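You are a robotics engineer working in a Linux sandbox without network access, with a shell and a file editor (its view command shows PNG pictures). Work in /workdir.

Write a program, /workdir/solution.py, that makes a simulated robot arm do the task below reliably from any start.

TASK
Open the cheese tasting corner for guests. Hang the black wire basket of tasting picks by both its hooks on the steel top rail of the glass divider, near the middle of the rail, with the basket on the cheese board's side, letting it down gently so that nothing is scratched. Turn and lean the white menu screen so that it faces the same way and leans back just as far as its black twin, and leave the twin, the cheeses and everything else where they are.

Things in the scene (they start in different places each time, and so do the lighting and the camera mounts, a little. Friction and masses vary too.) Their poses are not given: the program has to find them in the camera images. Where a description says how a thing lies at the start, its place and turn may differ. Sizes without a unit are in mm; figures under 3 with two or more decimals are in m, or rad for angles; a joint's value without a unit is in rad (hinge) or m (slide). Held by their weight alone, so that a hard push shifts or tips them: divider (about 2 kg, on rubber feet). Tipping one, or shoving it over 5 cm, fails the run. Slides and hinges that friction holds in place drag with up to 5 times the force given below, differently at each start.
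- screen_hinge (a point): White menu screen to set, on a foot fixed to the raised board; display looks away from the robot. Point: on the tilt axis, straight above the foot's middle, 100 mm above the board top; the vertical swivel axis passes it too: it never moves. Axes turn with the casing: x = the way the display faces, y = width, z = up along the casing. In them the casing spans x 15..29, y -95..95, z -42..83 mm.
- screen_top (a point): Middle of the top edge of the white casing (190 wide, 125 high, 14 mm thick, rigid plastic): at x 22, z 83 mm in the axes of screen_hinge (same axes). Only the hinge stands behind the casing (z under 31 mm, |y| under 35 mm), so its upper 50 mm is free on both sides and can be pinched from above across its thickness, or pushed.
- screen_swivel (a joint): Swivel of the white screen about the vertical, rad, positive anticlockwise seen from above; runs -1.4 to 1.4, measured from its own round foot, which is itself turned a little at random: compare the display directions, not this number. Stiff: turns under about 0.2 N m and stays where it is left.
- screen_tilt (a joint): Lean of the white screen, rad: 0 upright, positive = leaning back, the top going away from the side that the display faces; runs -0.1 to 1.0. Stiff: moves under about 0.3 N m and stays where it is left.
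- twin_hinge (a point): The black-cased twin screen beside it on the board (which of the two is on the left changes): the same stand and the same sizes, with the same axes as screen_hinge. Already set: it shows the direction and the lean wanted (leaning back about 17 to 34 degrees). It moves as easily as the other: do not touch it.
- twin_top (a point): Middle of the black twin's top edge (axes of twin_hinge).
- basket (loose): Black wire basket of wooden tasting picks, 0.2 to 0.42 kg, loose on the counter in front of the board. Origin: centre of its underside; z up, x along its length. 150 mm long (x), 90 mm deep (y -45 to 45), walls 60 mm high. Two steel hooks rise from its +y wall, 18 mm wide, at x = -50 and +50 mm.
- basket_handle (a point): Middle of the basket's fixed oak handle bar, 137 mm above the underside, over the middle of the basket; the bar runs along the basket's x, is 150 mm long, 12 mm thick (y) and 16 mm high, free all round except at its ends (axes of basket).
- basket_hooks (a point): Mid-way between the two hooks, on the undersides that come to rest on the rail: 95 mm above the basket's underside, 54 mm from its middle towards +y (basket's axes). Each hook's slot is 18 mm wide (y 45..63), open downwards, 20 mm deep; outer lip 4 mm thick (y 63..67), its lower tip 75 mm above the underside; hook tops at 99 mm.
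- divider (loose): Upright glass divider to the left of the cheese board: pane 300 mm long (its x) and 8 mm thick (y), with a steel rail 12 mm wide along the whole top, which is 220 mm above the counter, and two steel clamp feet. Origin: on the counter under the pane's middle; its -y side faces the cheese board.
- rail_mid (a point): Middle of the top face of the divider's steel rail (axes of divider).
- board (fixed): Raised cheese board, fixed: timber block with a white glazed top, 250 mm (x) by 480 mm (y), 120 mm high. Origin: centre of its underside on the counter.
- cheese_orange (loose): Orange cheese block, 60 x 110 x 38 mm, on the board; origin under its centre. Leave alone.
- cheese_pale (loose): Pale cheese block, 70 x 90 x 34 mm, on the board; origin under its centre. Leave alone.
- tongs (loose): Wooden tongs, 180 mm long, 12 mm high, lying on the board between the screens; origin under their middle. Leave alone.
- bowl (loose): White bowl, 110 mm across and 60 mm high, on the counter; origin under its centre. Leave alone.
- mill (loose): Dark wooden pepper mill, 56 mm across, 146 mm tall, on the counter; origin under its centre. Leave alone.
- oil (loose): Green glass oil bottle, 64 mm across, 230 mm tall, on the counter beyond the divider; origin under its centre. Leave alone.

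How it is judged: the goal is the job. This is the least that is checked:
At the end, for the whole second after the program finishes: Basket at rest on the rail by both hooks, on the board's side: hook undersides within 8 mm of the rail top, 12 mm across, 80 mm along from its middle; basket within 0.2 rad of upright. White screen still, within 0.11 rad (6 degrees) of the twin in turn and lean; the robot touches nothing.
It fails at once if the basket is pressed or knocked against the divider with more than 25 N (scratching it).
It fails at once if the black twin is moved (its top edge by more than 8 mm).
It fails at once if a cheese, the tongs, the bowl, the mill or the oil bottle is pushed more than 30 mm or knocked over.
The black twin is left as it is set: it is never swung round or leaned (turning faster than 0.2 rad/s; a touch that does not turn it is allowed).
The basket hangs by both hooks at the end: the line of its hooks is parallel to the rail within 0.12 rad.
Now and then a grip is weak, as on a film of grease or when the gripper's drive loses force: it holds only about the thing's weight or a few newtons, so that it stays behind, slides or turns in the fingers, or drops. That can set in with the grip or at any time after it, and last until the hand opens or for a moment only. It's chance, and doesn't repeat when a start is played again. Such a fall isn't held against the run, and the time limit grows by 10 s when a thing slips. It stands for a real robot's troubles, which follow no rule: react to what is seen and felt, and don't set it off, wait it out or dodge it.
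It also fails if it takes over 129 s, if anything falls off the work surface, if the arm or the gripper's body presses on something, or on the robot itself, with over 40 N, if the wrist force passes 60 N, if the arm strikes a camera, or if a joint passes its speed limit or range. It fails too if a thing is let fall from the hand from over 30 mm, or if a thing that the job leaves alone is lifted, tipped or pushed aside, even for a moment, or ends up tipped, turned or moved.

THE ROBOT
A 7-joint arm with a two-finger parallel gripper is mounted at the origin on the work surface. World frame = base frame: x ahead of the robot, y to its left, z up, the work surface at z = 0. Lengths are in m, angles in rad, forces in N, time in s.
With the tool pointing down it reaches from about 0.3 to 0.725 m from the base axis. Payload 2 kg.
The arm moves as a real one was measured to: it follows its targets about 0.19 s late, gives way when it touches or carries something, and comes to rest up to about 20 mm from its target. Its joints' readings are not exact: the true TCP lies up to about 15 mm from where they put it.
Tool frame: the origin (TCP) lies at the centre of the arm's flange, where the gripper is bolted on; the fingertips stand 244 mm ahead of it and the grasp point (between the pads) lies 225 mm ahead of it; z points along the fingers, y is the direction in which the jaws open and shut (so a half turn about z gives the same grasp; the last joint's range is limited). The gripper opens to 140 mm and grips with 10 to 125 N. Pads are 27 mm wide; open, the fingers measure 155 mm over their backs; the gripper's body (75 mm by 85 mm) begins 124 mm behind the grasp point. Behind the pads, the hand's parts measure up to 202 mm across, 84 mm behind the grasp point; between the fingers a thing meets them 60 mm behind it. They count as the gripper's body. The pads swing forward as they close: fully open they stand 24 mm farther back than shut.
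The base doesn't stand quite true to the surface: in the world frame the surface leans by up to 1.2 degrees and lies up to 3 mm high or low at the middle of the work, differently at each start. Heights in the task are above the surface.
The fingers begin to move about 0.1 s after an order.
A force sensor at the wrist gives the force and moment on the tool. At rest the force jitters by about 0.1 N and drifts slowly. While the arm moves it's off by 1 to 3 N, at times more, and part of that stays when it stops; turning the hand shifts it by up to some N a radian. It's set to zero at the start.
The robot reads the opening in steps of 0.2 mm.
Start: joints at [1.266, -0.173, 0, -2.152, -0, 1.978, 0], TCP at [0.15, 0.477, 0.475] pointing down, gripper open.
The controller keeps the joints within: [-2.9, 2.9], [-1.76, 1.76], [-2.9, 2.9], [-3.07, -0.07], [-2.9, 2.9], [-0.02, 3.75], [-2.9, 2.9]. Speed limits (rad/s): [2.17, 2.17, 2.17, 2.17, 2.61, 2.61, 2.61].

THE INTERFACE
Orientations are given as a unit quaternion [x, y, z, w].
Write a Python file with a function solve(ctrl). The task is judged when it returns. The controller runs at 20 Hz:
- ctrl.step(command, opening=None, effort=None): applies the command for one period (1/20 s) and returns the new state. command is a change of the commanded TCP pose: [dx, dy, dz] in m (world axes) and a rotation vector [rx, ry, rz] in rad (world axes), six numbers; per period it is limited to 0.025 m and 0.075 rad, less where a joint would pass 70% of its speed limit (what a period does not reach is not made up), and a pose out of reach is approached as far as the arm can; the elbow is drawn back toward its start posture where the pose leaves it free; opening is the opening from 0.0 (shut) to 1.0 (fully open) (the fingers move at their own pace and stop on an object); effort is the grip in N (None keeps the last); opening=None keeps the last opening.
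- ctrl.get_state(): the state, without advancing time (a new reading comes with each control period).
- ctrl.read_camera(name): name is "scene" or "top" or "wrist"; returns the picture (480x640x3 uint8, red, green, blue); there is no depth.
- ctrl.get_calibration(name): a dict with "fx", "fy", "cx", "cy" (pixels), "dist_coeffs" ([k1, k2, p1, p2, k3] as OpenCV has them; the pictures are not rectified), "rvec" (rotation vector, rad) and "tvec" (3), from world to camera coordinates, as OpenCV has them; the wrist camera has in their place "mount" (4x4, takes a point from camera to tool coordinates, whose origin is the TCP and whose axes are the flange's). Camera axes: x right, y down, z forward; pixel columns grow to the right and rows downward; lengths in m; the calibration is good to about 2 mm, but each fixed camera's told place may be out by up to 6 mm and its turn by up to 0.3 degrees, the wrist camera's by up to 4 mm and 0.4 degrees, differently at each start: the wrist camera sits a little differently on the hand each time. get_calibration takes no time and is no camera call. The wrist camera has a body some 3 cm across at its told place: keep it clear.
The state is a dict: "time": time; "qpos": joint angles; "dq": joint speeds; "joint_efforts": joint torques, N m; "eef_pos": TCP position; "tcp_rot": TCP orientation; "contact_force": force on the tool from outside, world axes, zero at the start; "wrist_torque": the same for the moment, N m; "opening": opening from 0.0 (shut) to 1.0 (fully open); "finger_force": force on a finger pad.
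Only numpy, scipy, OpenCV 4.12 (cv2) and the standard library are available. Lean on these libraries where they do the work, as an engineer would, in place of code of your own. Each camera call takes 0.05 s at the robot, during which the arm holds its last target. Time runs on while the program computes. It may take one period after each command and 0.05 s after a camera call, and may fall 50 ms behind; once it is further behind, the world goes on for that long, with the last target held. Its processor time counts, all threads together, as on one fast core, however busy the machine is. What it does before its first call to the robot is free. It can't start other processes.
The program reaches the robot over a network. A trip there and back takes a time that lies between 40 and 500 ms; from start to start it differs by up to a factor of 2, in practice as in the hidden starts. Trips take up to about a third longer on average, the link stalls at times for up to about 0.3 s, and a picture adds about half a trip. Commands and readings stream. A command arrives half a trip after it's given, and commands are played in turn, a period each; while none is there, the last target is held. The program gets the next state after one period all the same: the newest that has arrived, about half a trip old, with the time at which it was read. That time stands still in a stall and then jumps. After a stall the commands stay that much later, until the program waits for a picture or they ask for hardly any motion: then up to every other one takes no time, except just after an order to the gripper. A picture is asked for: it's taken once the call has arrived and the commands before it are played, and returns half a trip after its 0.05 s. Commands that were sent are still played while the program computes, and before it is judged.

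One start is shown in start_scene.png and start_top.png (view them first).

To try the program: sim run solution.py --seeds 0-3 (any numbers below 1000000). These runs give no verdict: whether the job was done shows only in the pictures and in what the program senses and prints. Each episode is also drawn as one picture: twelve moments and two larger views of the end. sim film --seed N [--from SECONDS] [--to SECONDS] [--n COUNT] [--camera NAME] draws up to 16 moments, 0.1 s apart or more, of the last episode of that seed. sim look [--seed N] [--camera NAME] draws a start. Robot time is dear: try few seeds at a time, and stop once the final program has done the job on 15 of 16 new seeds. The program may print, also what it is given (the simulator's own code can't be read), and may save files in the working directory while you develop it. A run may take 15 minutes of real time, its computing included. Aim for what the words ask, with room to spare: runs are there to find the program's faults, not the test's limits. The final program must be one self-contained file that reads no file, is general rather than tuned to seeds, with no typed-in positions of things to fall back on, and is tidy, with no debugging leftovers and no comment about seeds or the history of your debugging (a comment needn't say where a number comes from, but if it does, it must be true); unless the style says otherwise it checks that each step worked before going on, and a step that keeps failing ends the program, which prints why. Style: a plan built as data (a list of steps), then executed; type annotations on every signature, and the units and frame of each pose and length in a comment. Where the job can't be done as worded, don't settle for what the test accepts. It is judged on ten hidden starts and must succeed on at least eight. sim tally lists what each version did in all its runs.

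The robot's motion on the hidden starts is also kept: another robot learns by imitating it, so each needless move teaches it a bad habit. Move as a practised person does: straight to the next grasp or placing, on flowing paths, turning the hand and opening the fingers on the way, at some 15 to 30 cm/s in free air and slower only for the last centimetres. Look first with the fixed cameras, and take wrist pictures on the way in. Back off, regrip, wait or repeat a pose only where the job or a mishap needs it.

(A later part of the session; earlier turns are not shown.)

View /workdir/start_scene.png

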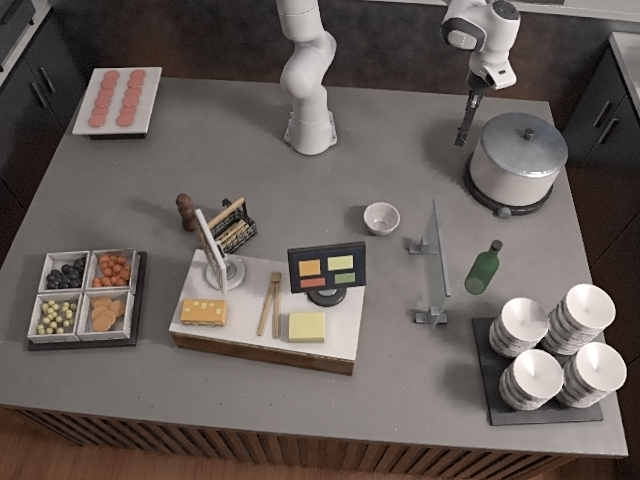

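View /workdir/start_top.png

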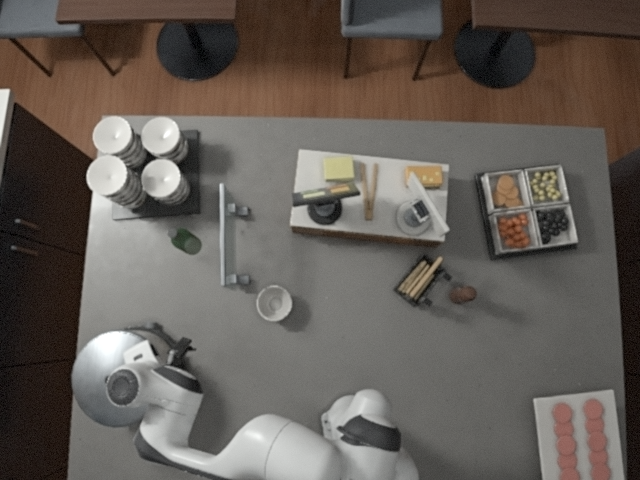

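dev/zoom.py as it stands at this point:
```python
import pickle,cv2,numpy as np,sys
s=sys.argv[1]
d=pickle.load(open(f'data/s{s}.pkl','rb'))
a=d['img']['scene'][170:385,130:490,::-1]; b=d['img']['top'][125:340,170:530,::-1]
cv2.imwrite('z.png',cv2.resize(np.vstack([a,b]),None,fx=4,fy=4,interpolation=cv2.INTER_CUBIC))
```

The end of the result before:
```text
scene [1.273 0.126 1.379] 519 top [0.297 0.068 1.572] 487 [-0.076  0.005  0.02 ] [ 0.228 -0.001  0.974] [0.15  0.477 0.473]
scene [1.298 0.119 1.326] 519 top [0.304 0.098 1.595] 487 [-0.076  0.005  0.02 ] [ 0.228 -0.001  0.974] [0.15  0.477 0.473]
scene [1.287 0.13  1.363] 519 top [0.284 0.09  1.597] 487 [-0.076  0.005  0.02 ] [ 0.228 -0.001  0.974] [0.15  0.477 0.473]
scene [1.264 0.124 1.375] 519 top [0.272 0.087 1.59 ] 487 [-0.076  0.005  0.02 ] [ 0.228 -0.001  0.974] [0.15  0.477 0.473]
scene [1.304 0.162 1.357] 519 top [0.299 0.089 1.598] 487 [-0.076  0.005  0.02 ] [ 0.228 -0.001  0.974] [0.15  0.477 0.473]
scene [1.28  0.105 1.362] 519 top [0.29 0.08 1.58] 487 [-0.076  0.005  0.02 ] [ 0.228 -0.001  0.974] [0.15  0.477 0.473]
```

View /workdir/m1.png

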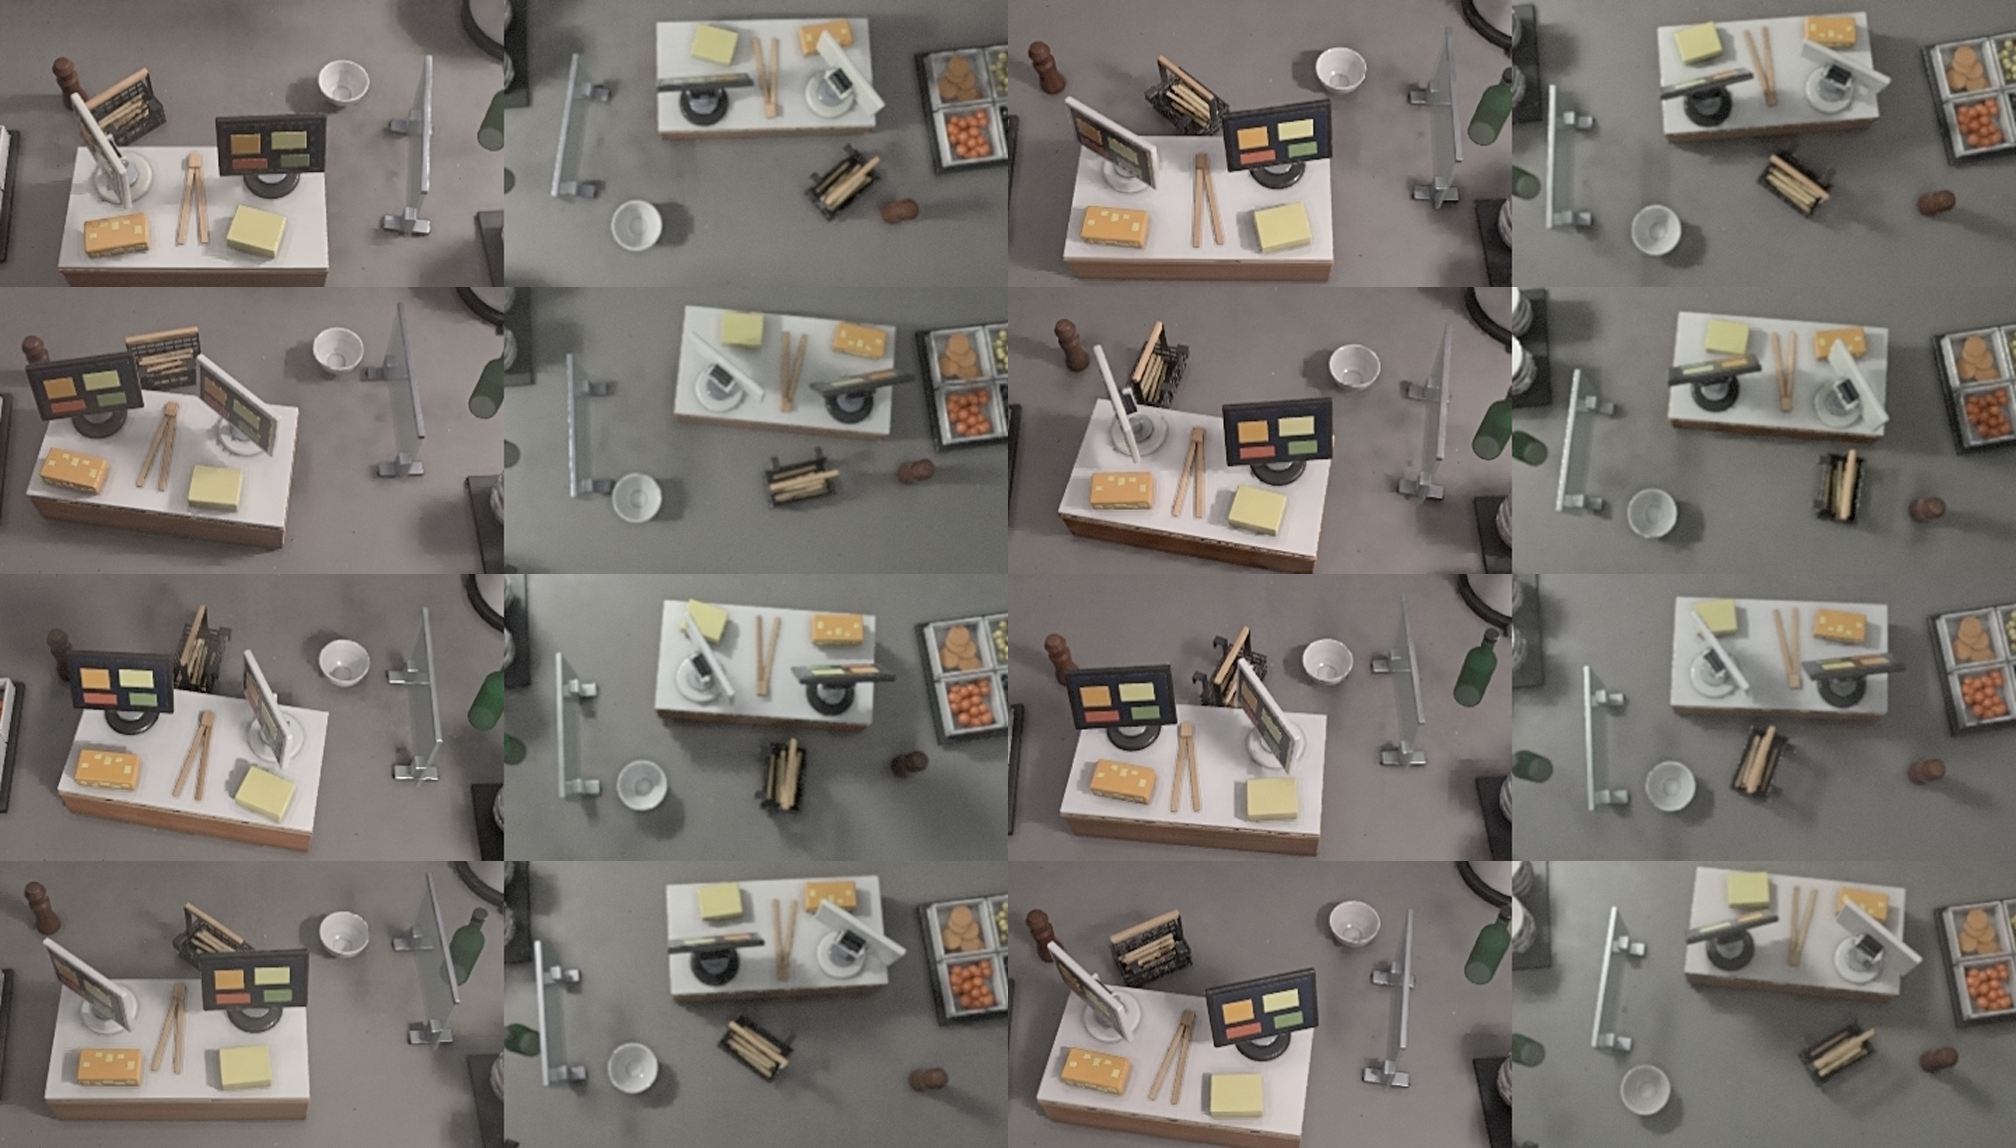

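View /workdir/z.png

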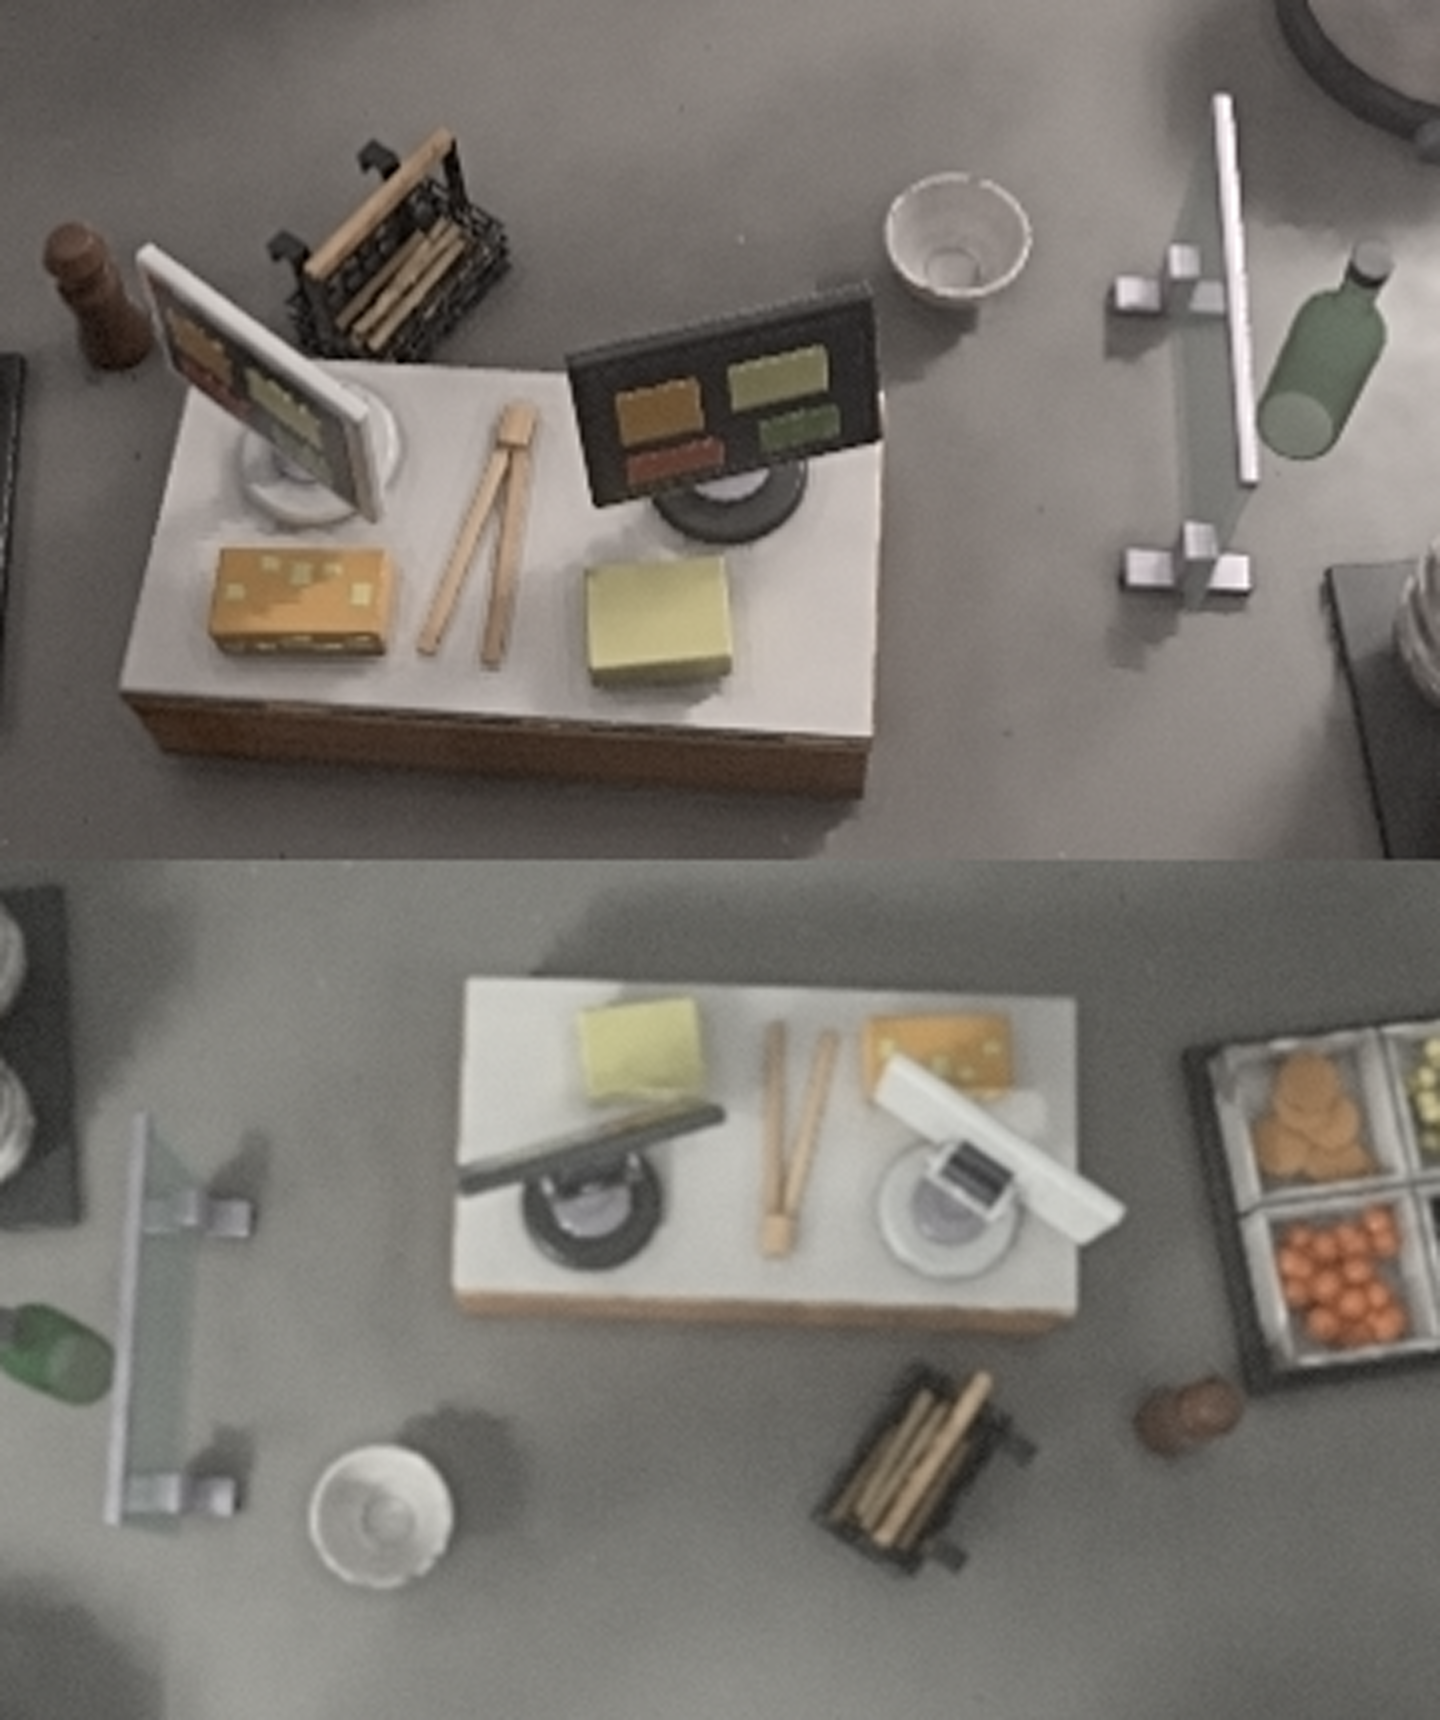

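```bash
cd /workdir; cat > dev/vis.py <<'E'
from __future__ import annotations
from dataclasses import dataclass
from itertools import product
from typing import Any, Callable, Sequence
import cv2
import numpy as np
from scipy.optimize import least_squares
from scipy.spatial.transform import Rotation
Array = np.ndarray
cv2.setNumThreads(1)

def pose(position=(0,0,0), yaw=0.0, pitch=0.0, roll=0.0):
    m=np.eye(4); m[:3,:3]=Rotation.from_euler("ZYX",[yaw,pitch,roll]).as_matrix(); m[:3,3]=position; return m
def apply(m,p): return np.asarray(p)@m[:3,:3].T+m[:3,3]

class View:
    def __init__(self,image,cal,to_camera,slack):
        self.K=np.array([[cal['fx'],0,cal['cx']],[0,cal['fy'],cal['cy']],[0,0,1]])
        self.rgb=cv2.undistort(image,self.K,np.asarray(cal['dist_coeffs']))
        self.to_camera=to_camera; self.P=self.K@to_camera[:3]
        self.centre=np.linalg.inv(to_camera)[:3,3]; self.slack=slack
        log=np.log(cv2.GaussianBlur(self.rgb.astype(np.float32),(0,0),0.7)+30)
        self.tone=cv2.transform(log,np.array([[1/3,1/3,1/3],[1,0,-1],[-.5,1,-.5]]))
        gx=cv2.Sobel(self.tone,-1,1,0,scale=1/8); gy=cv2.Sobel(self.tone,-1,0,1,scale=1/8)
        one=np.ones((1,3))
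        xx,yy,xy=(cv2.transform(a,one) for a in (gx*gx,gy*gy,gx*gy))
        n=xx+yy+0.025**2
        self.grain=cv2.GaussianBlur(np.dstack([(xx-yy)/n,2*xy/n]),(0,0),1.0)
    def project(self,p):
        h=p@self.P[:,:3].T+self.P[:,3]
        return h[...,:2]/h[...,2:]
def fixed_view(image,cal):
    m=np.eye(4); m[:3,:3]=Rotation.from_rotvec(cal['rvec']).as_matrix(); m[:3,3]=cal['tvec']
    return View(image,cal,m,1.5)

# edges: array (n,4,3): point, tangent, normal a, normal b
def box(xs,ys,zs,step,faces=None):
    lim=np.array([xs,ys,zs],float)/1000; E=np.eye(3); out=[]
    for a in range(3):
        b,c=(a+1)%3,(a+2)%3
        L=lim[a,1]-lim[a,0]
        if L<0.005: continue
        n=max(2,int(round(L*1000/step)))
        for i,j in product((0,1),repeat=2):
            for s in (np.arange(n)+.5)/n:
                out.append([E[a]*(lim[a,0]+s*L)+E[b]*lim[b,i]+E[c]*lim[c,j],E[a],E[b]*(2*i-1),E[c]*(2*j-1)])
    return np.array(out)
def top_only(e): return e[e[:,2:,2].max(1)>.5]
def ring(r,z,n):
    return np.array([[[r/1000*np.cos(a),r/1000*np.sin(a),z/1000],[-np.sin(a),np.cos(a),0],[0,0,1],[0,0,1]] for a in np.arange(n)*2*np.pi/n])
def moved(m,e):
    o=e@m[:3,:3].T; o[:,0]+=m[:3,3]; return o
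def seen(view,e):
    ray=view.centre-e[:,0]
    return np.einsum('nkj,nj->nk',e[:,2:],ray).max(1)>0
def outline(view,e):
    u=view.project(e[:,0]); t=view.project(e[:,0]+1e-3*e[:,1])-u
    t/=np.linalg.norm(t,axis=1,keepdims=True)+1e-12
    return u,t[:,::-1]*[1,-1]

def scores(view,e,shifts):
    mid=e.copy(); mid[:,0]+=shifts.mean(0)
    keep=seen(view,mid); _,n=outline(view,mid[keep])
    w=np.stack([n[:,0]**2-n[:,1]**2,2*n[:,0]*n[:,1]],1).astype(np.float32)
    a=(e[keep,0]@view.P[:,:3].T+view.P[:,3]).astype(np.float32); b=(shifts@view.P[:,:3].T).astype(np.float32)
    u,v,d=(b[:,k,None]+a[:,k] for k in range(3))
    g=cv2.remap(view.grain,u/d,v/d,cv2.INTER_NEAREST)
    return g.reshape(len(shifts),-1)@w.ravel()/keep.sum()
def grid(*axes): return np.stack(np.meshgrid(*axes,indexing='ij'),-1).reshape(-1,len(axes))
def span(c,r,s): 
    n=int(np.ceil(r/s)); return c+s*np.arange(-n,n+1)
def search(views,model,places,angles):
    best=(-1,None)
    for a in angles:
        e=model(np.r_[0,0,0,a]); s=sum(scores(v,e,places) for v in views)/len(views)
        k=s.argmax()
        if s[k]>best[0]: best=(s[k],np.r_[places[k],a])
    return best

def find_edges(view,u,n,reach):
    r=np.arange(-reach-1.5,reach+1.6,.5,dtype=np.float32)
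    t=n[:,::-1]*[1,-1]
    prof=0
    for k in(-1.5,0,1.5):
        p=(u[:,None]+k*t[:,None]+r[None,:,None]*n[:,None]).astype(np.float32)
        prof=prof+cv2.remap(view.tone,p,None,cv2.INTER_LINEAR,borderMode=cv2.BORDER_REPLICATE)/3
    g=np.linalg.norm(prof[:,2:]-prof[:,:-2],axis=2); r=r[1:-1]
    a,b,c=g[:,:-2],g[:,1:-1],g[:,2:]; r=r[1:-1]
    merit=np.where((b>=a)&(b>c),b/(b+.04)*np.exp(-.5*(r/reach)**2*2),0)
    k=merit.argmax(1); i=np.arange(len(u)); a,b,c=a[i,k],b[i,k],c[i,k]
    off=r[k]+.25*(a-c)/np.minimum(a-2*b+c,-1e-9)
    w=np.where(merit[i,k]>0,b**2/(b**2+.025**2),0)
    return np.where(w>0,off,0),w

def refine(views,model,start,spread,reaches=(3,2,1.5),prior=None):
    prior=start if prior is None else prior
    spread=np.r_[spread,np.repeat([v.slack for v in views],2)]; k=len(start)
    mean=np.r_[prior,np.zeros(2*len(views))]
    x=(np.r_[start,np.zeros(2*len(views))]-mean)/spread
    for reach in reaches:
        p=mean+x*spread; e=model(p[:k]); M=[]
        for v,s in zip(views,p[k:].reshape(-1,2)):
            keep=seen(v,e); u,n=outline(v,e[keep]); off,w=find_edges(v,u+s,n,reach)
            M.append((keep,n,((u+s)*n).sum(1)+off,w))
        def res(x):
            p=mean+x*spread; e=model(p[:k]); out=[x]
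            for v,s,(keep,n,d,w) in zip(views,p[k:].reshape(-1,2),M):
                r=(((v.project(e[keep,0])+s)*n).sum(1)-d)
                c=reach/2.5
                out.append(w*np.sign(r)*c*np.sqrt(np.log1p((r/c)**2))/0.8)
            return np.concatenate(out)
        x=least_squares(res,x,method='lm',max_nfev=4*(len(x)+1),x_scale=1.0).x
    p=mean+x*spread
    r=res(x)[len(x):]; w=np.concatenate([m[3] for m in M])
    return p[:k],float(np.mean(w*(np.abs(r)<.8))),p[k:]

BOARD=box((-125,125),(-240,240),(0,120),40)
RAIL=top_only(box((-150,150),(-6,6),(208,220),12))
CASING=box((15,29),(-95,95),(-42,83),14)
FOOT=ring(52,-92,24)
HANDLE=top_only(box((-75,75),(-6,6),(129,145),8))
TUB=box((-75,75),(-45,45),(0,60),20)
HOOKS=np.concatenate([top_only(box((x-9,x+9),(43,67),(95,99),6)) for x in(-50,50)])
BASKET=np.concatenate([HANDLE,TUB,HOOKS])
def rigid(e): return lambda p: moved(pose(p[:3],*p[3:]),e)
def screen(p): return np.concatenate([moved(pose(p[:3],p[3],-p[4]),CASING),moved(pose(p[:3]),FOOT)])
def draw(img,view,e,k,shift=(0,0),col=(0,0,255)):
    for u in view.project(e[seen(view,e),0])+shift: cv2.circle(img,(int((u[0]+.5)*k),int((u[1]+.5)*k)),1,col,-1)
E
cat > dev/t1.py <<'E'
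import sys,pickle,time; sys.path.insert(0,'dev')
from vis import *
np.set_printoptions(precision=3,suppress=True,linewidth=200)
T=[]
for s in range(16):
    d=pickle.load(open(f'data/s{s}.pkl','rb')); t0=time.time()
    V=[fixed_view(d['img'][n],d['cal'][n]) for n in('scene','top')]
    sc,b=search(V,rigid(top_only(BOARD)),grid(span(.65,.25,.008),span(0,.35,.008),[0]),span(0,.3,.04)[:,None])
    b,q,sh=refine(V,rigid(top_only(BOARD)),b,[.02,.02,.005,.1],(5,3,2)); B=pose(b[:3],b[3]); t1=time.time()
    print(s,'board',b,round(sc,2),round(q,2),sh,round(t1-t0,2)); items=[(rigid(BOARD)(b),sh)]
    sc,r=search(V,rigid(RAIL),grid(span(.55,.2,.01),span(b[1]+.47,.2,.003),[0]),span(0,.3,.02)[:,None])
    r,q,sh=refine(V,rigid(RAIL),r,[.02,.02,.005,.1]); print('   rail',r,round(sc,2),round(q,2),sh);items.append((rigid(RAIL)(r),sh))
    sc,k=search(V,rigid(BASKET),grid(span(.42,.12,.006),span(b[1],.25,.006),[0]),span(0,3.1,.1)[:,None])
    k,q,sh=refine(V,rigid(BASKET),k,[.02,.02,.005,.1]); print('   bask',k,round(sc,2),round(q,2),sh);items.append((rigid(BASKET)(k),sh))
    for side in(-1,1):
        sc,k=search(V,screen,apply(B,grid(span(-.06,.03,.005),span(side*.14,.04,.005),[.22])),grid(span(0,1.4,.07),span(.3,.4,.1)))
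        k,q,sh=refine(V,screen,k,[.02,.02,.005,.2,.2]); print('   scr',k,round(sc,2),round(q,2),sh,apply(np.linalg.inv(B),k[:3]));items.append((screen(k),sh))
    print(time.time()-t0)
    I=[]
    for i,v in enumerate(V):
        im=cv2.resize(v.rgb[...,::-1],None,fx=2.7,fy=2.7,interpolation=cv2.INTER_CUBIC)
        for e,sh in items: draw(im,v,e,2.7,sh[2*i:2*i+2])
        I.append(im[450:1000,350:1320] if i==0 else im[360:910,460:1430])
    T.append(np.hstack(I))
for j in range(4): cv2.imwrite(f'o{j}.png',np.vstack(T[4*j:4*j+4]))
E
OMP_NUM_THREADS=1 python3 dev/t1.py
```

View /workdir/o0.png

```text
0 board [ 0.693 -0.093  0.005 -0.098] 0.62 0.89 [ 0.504 -1.515  0.642 -1.158] 0.3
   rail [ 0.56   0.385 -0.001 -0.097] 0.62 0.83 [ 0.091  0.021 -0.047  0.038]
   bask [ 0.434  0.039 -0.002 -3.113] 0.51 0.71 [ 0.49  -0.197  0.279 -0.155]
   scr [ 0.63  -0.224  0.227 -0.262  0.484] 0.52 0.62 [ 0.292 -0.379  0.309 -0.438] [-0.05  -0.137  0.221]
   scr [ 0.654  0.051  0.227 -1.101  0.114] 0.38 0.59 [ 0.026 -0.168 -0.64  -0.562] [-0.053  0.139  0.222]
4.184993743896484
1 board [ 0.706 -0.021 -0.005  0.091] 0.48 0.77 [-1.832  1.508 -1.935  2.383] 0.49
   rail [ 0.591  0.398 -0.002  0.025] 0.45 0.65 [-0.24   0.527 -0.263  0.542]
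   bask [ 0.438  0.051  0.001 -1.49 ] 0.39 0.53 [-0.3   -0.468 -0.332 -0.009]
   scr [ 0.657 -0.169  0.21   0.205  0.218] 0.48 0.75 [-1.984  0.136 -1.926 -0.499] [-0.062 -0.143  0.215]
   scr [ 0.635  0.106  0.219 -0.577  0.077] 0.4 0.54 [-0.922 -0.513 -1.412  0.045] [-0.059  0.133  0.225]
4.988116502761841
2 board [ 0.712 -0.047  0.003 -0.078] 0.62 0.71 [ 1.04   0.538  1.303 -1.459] 0.49
   rail [0.546 0.401 0.003 0.04 ] 0.55 0.81 [ 0.441 -0.785  0.976 -0.786]
   bask [ 0.486  0.056  0.    -2.933] 0.37 0.67 [ 1.099 -0.407  1.733 -0.413]
   scr [ 0.646 -0.182  0.22   0.031  0.474] 0.49 0.69 [ 0.932 -0.787  1.039 -1.545] [-0.055 -0.139  0.217]
   scr [ 0.665  0.103  0.224 -0.892 -0.005] 0.38 0.54 [-0.097  0.07  -0.28   0.573] [-0.059  0.146  0.222]
4.9346091747283936
3 board [ 0.69  -0.042  0.002  0.019] 0.63 0.83 [ 0.597  2.061  0.77  -0.692] 0.5
   rail [ 0.577  0.422 -0.002  0.039] 0.61 0.83 [0.358 0.443 0.526 0.544]
   bask [ 0.447 -0.161 -0.002 -1.004] 0.43 0.56 [-0.113 -0.769  0.101 -0.759]
   scr [ 0.628 -0.186  0.22   0.292  0.213] 0.47 0.58 [ 0.259 -0.207  0.242 -0.974] [-0.064 -0.143  0.218]
   scr [ 0.634  0.093  0.219 -0.803  0.065] 0.41 0.55 [ 0.559  0.156  0.624 -0.66 ] [-0.053  0.136  0.217]
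3.443063974380493
4 board [ 0.688 -0.058  0.001 -0.084] 0.63 0.89 [-0.691 -1.38  -0.903  0.205] 0.31
   rail [0.497 0.394 0.003 0.097] 0.57 0.79 [-0.44  -0.94  -0.373 -1.015]
   bask [ 0.444 -0.018 -0.002 -2.805] 0.43 0.69 [-0.878  0.514  0.146  0.286]
   scr [ 0.62  -0.193  0.221 -0.057  0.546] 0.52 0.64 [-1.027 -0.101 -0.897 -0.052] [-0.056 -0.141  0.219]
   scr [ 0.645  0.089  0.219 -0.818  0.095] 0.43 0.62 [-0.218 -0.454 -0.319 -1.496] [-0.055  0.142  0.217]
4.09352707862854
5 board [ 0.686 -0.145 -0.003 -0.043] 0.61 0.81 [-0.948  0.917 -1.016  0.6  ] 0.44
   rail [ 0.484  0.292  0.    -0.004] 0.55 0.76 [-1.021 -0.162 -1.09  -0.317]
   bask [ 0.393 -0.18  -0.004  2.542] 0.45 0.64 [-0.769  0.98  -0.669  1.138]
   scr [ 0.62  -0.284  0.222 -0.719  0.054] 0.42 0.63 [0.636 0.881 0.306 0.646] [-0.059 -0.142  0.225]
   scr [ 0.623 -0.002  0.211  0.192  0.341] 0.5 0.69 [-0.585 -0.551 -1.11  -0.726] [-0.069  0.14   0.214]
4.763915061950684
6 board [ 0.697 -0.048  0.    -0.022] 0.65 0.86 [0.204 1.348 0.351 1.295] 0.4
   rail [ 0.541  0.42  -0.    -0.023] 0.69 0.91 [ 0.247 -0.034  0.437  0.447]
   bask [ 0.45  -0.17  -0.004  2.569] 0.49 0.72 [-0.048  0.449  0.118  0.692]
   scr [ 0.644 -0.186  0.217 -0.608  0.058] 0.47 0.68 [0.319 0.658 0.254 0.978] [-0.05  -0.139  0.217]
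   scr [0.641 0.087 0.215 0.305 0.241] 0.51 0.77 [0.257 0.601 0.078 0.348] [-0.059  0.134  0.214]
4.108996391296387
7 board [ 0.698 -0.095  0.    -0.053] 0.62 0.84 [ 0.695 -0.405  0.867 -2.154] 0.27
   rail [ 0.539  0.323 -0.    -0.119] 0.56 0.81 [ 1.134 -0.011  0.784  0.063]
   bask [ 0.455 -0.11  -0.003 -0.829] 0.44 0.56 [-1.046 -0.003 -0.857  0.16 ]
   scr [ 0.634 -0.228  0.22  -0.011  0.513] 0.51 0.56 [ 1.213  0.097  0.956 -0.733] [-0.057 -0.136  0.22 ]
   scr [ 0.657  0.047  0.219 -0.921  0.027] 0.38 0.53 [ 0.059  0.003  0.117 -0.492] [-0.049  0.14   0.219]
2.906583547592163
8 board [ 0.715 -0.039  0.     0.055] 0.59 0.89 [0.263 2.503 0.38  0.94 ] 0.31
   rail [ 0.572  0.381 -0.004 -0.094] 0.71 0.93 [-0.038  0.793  0.266  0.804]
   bask [ 0.481 -0.229 -0.007 -0.855] 0.45 0.67 [-0.394 -0.05   0.626  1.352]
   scr [ 0.673 -0.183  0.217 -0.921  0.083] 0.39 0.75 [0.652 1.158 0.215 1.091] [-0.05  -0.142  0.217]
   scr [0.648 0.098 0.222 0.093 0.261] 0.51 0.61 [0.423 0.294 0.541 0.191] [-0.06   0.14   0.222]
3.602299928665161
9 board [ 0.722 -0.015 -0.001  0.055] 0.67 0.84 [ 0.759 -0.339  0.727 -1.427] 0.41
   rail [ 0.532  0.444 -0.    -0.01 ] 0.59 0.81 [ 0.462 -0.392  0.414 -0.255]
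   bask [ 0.482 -0.075  0.002 -2.234] 0.41 0.68 [ 0.803 -1.046  0.81  -0.5  ]
   scr [ 0.685 -0.157  0.215 -0.491  0.103] 0.42 0.6 [-0.824  0.269 -0.631  0.452] [-0.045 -0.14   0.216]
   scr [0.644 0.12  0.214 0.225 0.252] 0.57 0.69 [ 0.795 -0.205  0.686 -1.185] [-0.07   0.139  0.216]
3.874335765838623
10 board [ 0.68  -0.075 -0.003 -0.071] 0.62 0.85 [0.778 0.394 1.049 1.429] 0.37
   rail [ 0.526  0.372 -0.002  0.076] 0.53 0.79 [-0.791  0.129 -1.11  -0.064]
   bask [ 0.43  -0.115 -0.005 -1.329] 0.46 0.63 [ 0.804 -0.407  1.004  0.372]
   scr [ 0.606 -0.216  0.212  0.221  0.287] 0.49 0.64 [-0.08   0.389  0.632 -0.577] [-0.063 -0.146  0.214]
   scr [ 0.629  0.074  0.215 -0.762 -0.019] 0.39 0.49 [ 0.246 -0.214  0.552 -0.127] [-0.061  0.144  0.218]
4.814114332199097
11 board [ 0.68  -0.028  0.001 -0.092] 0.68 0.82 [-0.728  1.586 -0.773  0.484] 0.42
   rail [ 0.517  0.42  -0.002 -0.1  ] 0.63 0.89 [-0.743  0.377 -0.811  0.495]
   bask [ 0.426 -0.17  -0.003 -0.169] 0.42 0.6 [-0.504  0.711  0.171  0.449]
   scr [ 0.607 -0.157  0.217 -1.078  0.029] 0.44 0.74 [-0.727  0.233 -0.865  0.515] [-0.061 -0.135  0.216]
   scr [0.639 0.116 0.21  0.159 0.428] 0.5 0.73 [-0.42  -0.18  -0.802 -1.059] [-0.053  0.14   0.209]
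4.655409097671509
12 board [ 0.678 -0.034  0.002 -0.069] 0.65 0.88 [-1.033  1.445 -1.04   0.51 ] 0.33
   rail [ 0.517  0.399 -0.004  0.068] 0.56 0.94 [-1.053  0.701 -1.131  0.317]
   bask [ 0.426 -0.075 -0.001  2.986] 0.35 0.5 [-1.129 -0.034 -0.67   0.188]
   scr [ 0.602 -0.169  0.221 -0.074  0.274] 0.51 0.56 [-0.727  0.135 -0.39  -0.05 ] [-0.066 -0.14   0.218]
   scr [ 0.635  0.115  0.217 -1.081  0.049] 0.36 0.65 [-0.71   0.492 -0.933 -0.217] [-0.053  0.146  0.214]
4.507421970367432
13 board [ 0.696 -0.038 -0.    -0.049] 0.69 0.79 [-0.739  0.42  -0.931 -0.574] 0.49
   rail [ 0.503  0.367 -0.     0.05 ] 0.57 0.85 [-0.619 -0.374 -1.079 -0.446]
   bask [0.458 0.013 0.001 2.789] 0.38 0.59 [-0.197 -1.361 -0.043 -0.724]
   scr [ 0.612 -0.171  0.223  0.078  0.244] 0.51 0.59 [-0.745 -0.324 -0.785 -0.171] [-0.077 -0.137  0.223]
   scr [ 0.645  0.105  0.219 -1.053  0.059] 0.42 0.52 [ 0.669 -0.34   0.249 -0.942] [-0.057  0.14   0.22 ]
4.910858631134033
14 board [ 0.691 -0.049  0.003  0.074] 0.66 0.82 [ 0.19   1.433  0.062 -0.136] 0.46
   rail [ 0.491  0.438 -0.002  0.118] 0.69 0.92 [-0.004  0.186 -0.222  0.178]
   bask [ 0.446 -0.009 -0.002 -2.177] 0.44 0.65 [0.173 0.493 0.308 0.652]
   scr [ 0.647 -0.19   0.22  -0.571  0.044] 0.46 0.72 [-0.05   0.424  0.017 -0.351] [-0.054 -0.138  0.217]
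   scr [0.621 0.087 0.217 0.118 0.352] 0.46 0.66 [-0.162  0.268 -0.069 -0.849] [-0.06   0.141  0.213]
4.550800085067749
15 board [ 0.711 -0.059 -0.007 -0.091] 0.64 0.84 [-0.175  1.039 -0.227 -0.665] 0.47
   rail [ 0.579  0.349 -0.002 -0.103] 0.73 0.95 [-0.166  0.084 -0.404 -0.216]
   bask [ 0.447 -0.157 -0.005 -1.038] 0.44 0.56 [0.094 0.476 0.18  0.717]
   scr [ 0.643 -0.198  0.211 -0.712 -0.028] 0.46 0.76 [ 0.589  0.629 -0.66  -0.224] [-0.055 -0.145  0.219]
   scr [0.659 0.084 0.212 0.281 0.294] 0.52 0.62 [ 0.627  0.087  0.12  -0.079] [-0.064  0.138  0.22 ]
4.823940992355347
```

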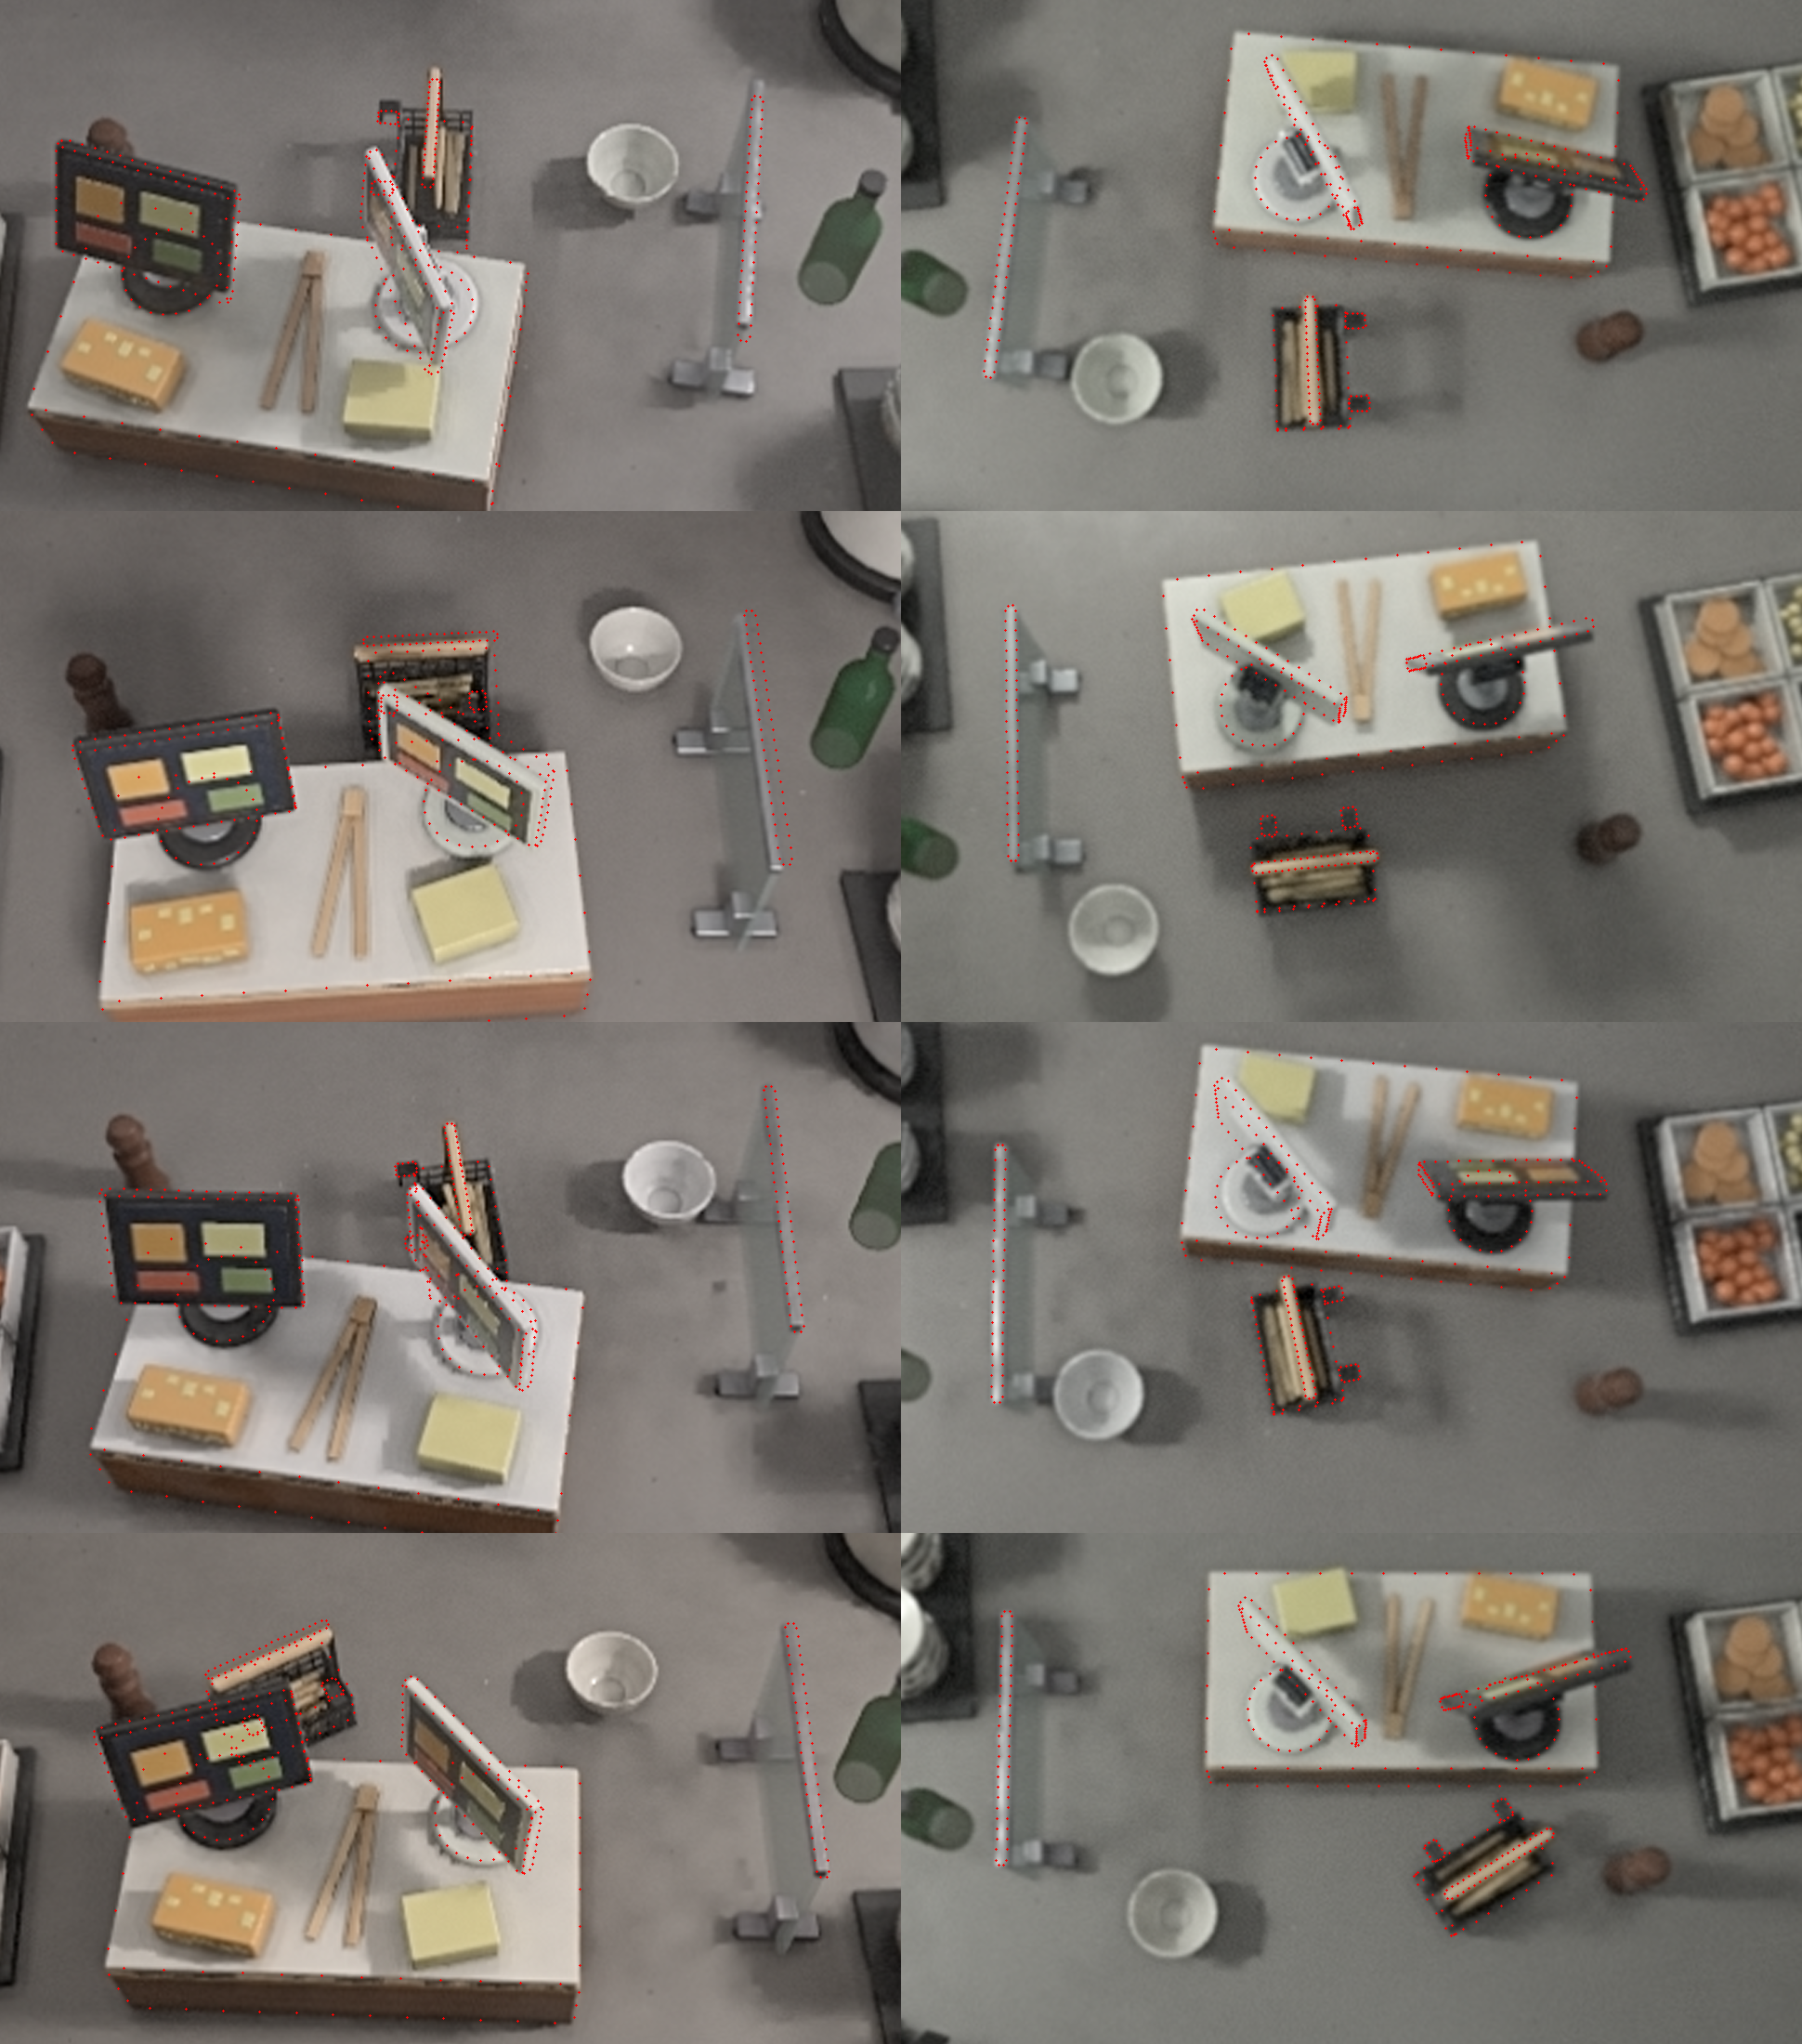

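```bash
cd /workdir; cat > dev/rec.py <<'E'

import pickle as _pk, time as _tm
class _Rec:
    def __init__(s,c): s.c=c; s.log=[]; s.pics=[]; s.cal={n:c.get_calibration(n) for n in('scene','top','wrist')}
    def step(s,cmd,opening=None,effort=None):
        st=s.c.step(cmd,opening=opening,effort=effort); s.log.append((np.array(cmd),opening,effort,st)); return st
    def get_state(s): return s.c.get_state()
    def get_calibration(s,n): return s.c.get_calibration(n)
    def read_camera(s,n):
        b=s.c.get_state(); im=s.c.read_camera(n); s.pics.append((n,im,b,s.c.get_state(),len(s.log))); return im
_solve=solve
def solve(ctrl):
    r=_Rec(ctrl)
    try: _solve(r)
    finally:
        f=f'/workdir/data/r_{_tm.time():.3f}.pkl'
        _pk.dump(dict(log=r.log,pics=r.pics,cal=r.cal,notes=globals().get('NOTES')),open(f,'wb')); print(f)
E
cat > dev/go.sh <<'E'
#!/bin/bash
# usage: go.sh program seeds
cd /workdir; cat $1 dev/rec.py > dev/_run.py; sim run dev/_run.py --seeds $2 > log.txt 2>&1
python3 - <<'P'
import re,os
t=open('log.txt').read()
for blk in re.split(r'(?m)^(?=seed \d+:)',t):
    m=re.match(r'seed (\d+):',blk); f=re.search(r'/workdir/data/r_\S+pkl',blk)
    if m and f: os.rename(f.group(0),f'data/r{m.group(1)}.pkl')
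P
grep -v '/workdir/data/r_' log.txt
E
chmod +x dev/go.sh
cat > dev/ex1.py <<'E'
import numpy as np
from scipy.spatial.transform import Rotation as R
def down(yaw,tilt=0): return R.from_euler('z',yaw)*R.from_euler('x',np.pi+tilt)
def solve(c):
    s=c.get_state(); P=[s['eef_pos'].copy(),R.from_quat(s['tcp_rot'])]
    def go(g,r,T,op=None,hold=10,eff=None):
        p=np.array(g)-r.apply([0,0,.225]); dp=p-P[0]; dr=(r*P[1].inv()).as_rotvec()
        t=np.linspace(0,1,int(T*20)+1); u=np.diff(t**3*(10-15*t+6*t*t))
        for k in u: c.step(np.r_[dp*k,dr*k],opening=op,effort=eff)
        for k in range(hold): c.step(np.zeros(6))
        P[:]=p,r
    c.read_camera('scene');c.read_camera('top')
    go([.42,.1,.38],down(0.3),2.5,.5); c.read_camera('wrist')
    go([.634,.093,.38],down(np.pi/2-.8),2.,hold=20); c.read_camera('wrist')
    go([.60,-.186,.40],down(np.pi/2+.29,-.3),2.5); c.read_camera('wrist')
    go([.447,-.161,.36],down(-1),3);
    go([.447,-.161,.24],down(-1),1.2,hold=20); c.read_camera('wrist')
    go([.447,-.161,.18],down(-1),1,hold=20); c.read_camera('wrist')
    go([.447,-.161,.13],down(-1),1,hold=10)
    go([.447,-.161,.13],down(-1),.1,0.,hold=25,eff=60); c.read_camera('wrist')
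    go([.42,-.161,.33],down(-1),1.5)
    go([.42,.25,.33],down(0),2.5,hold=0)
    go([.577,.33,.32],down(0.04),1.5,hold=20); c.read_camera('wrist')
    go([.577,.33,.30],down(0.04),.6,hold=20)
    for y in(.328,.326,.324,.322,.324,.326,.328,.33,.332,.334,.336): go([.577,y,.30],down(0.04),.2,hold=8)
    c.read_camera('wrist');c.read_camera('scene');c.read_camera('top')
E
dev/go.sh dev/ex1.py 3; python3 -c "import matplotlib; print(matplotlib.__version__)"
```

```text
seed 3: ran (45.03 s, 0.07 s of it while the program computed)
  peaks (forces smoothed over 0.04 s; joint_speed as a share of its limit): {'wrist_N': 4.65, 'joint_speed': 0.61}
  printed:
seed 3 drawn, picture: /workdir/pics/film_17_3.png
1 run
Traceback (most recent call last):
  File "<string>", line 1, in <module>
    import matplotlib; print(matplotlib.__version__)
    ^^^^^^^^^^^^^^^^^
ModuleNotFoundError: No module named 'matplotlib'
```

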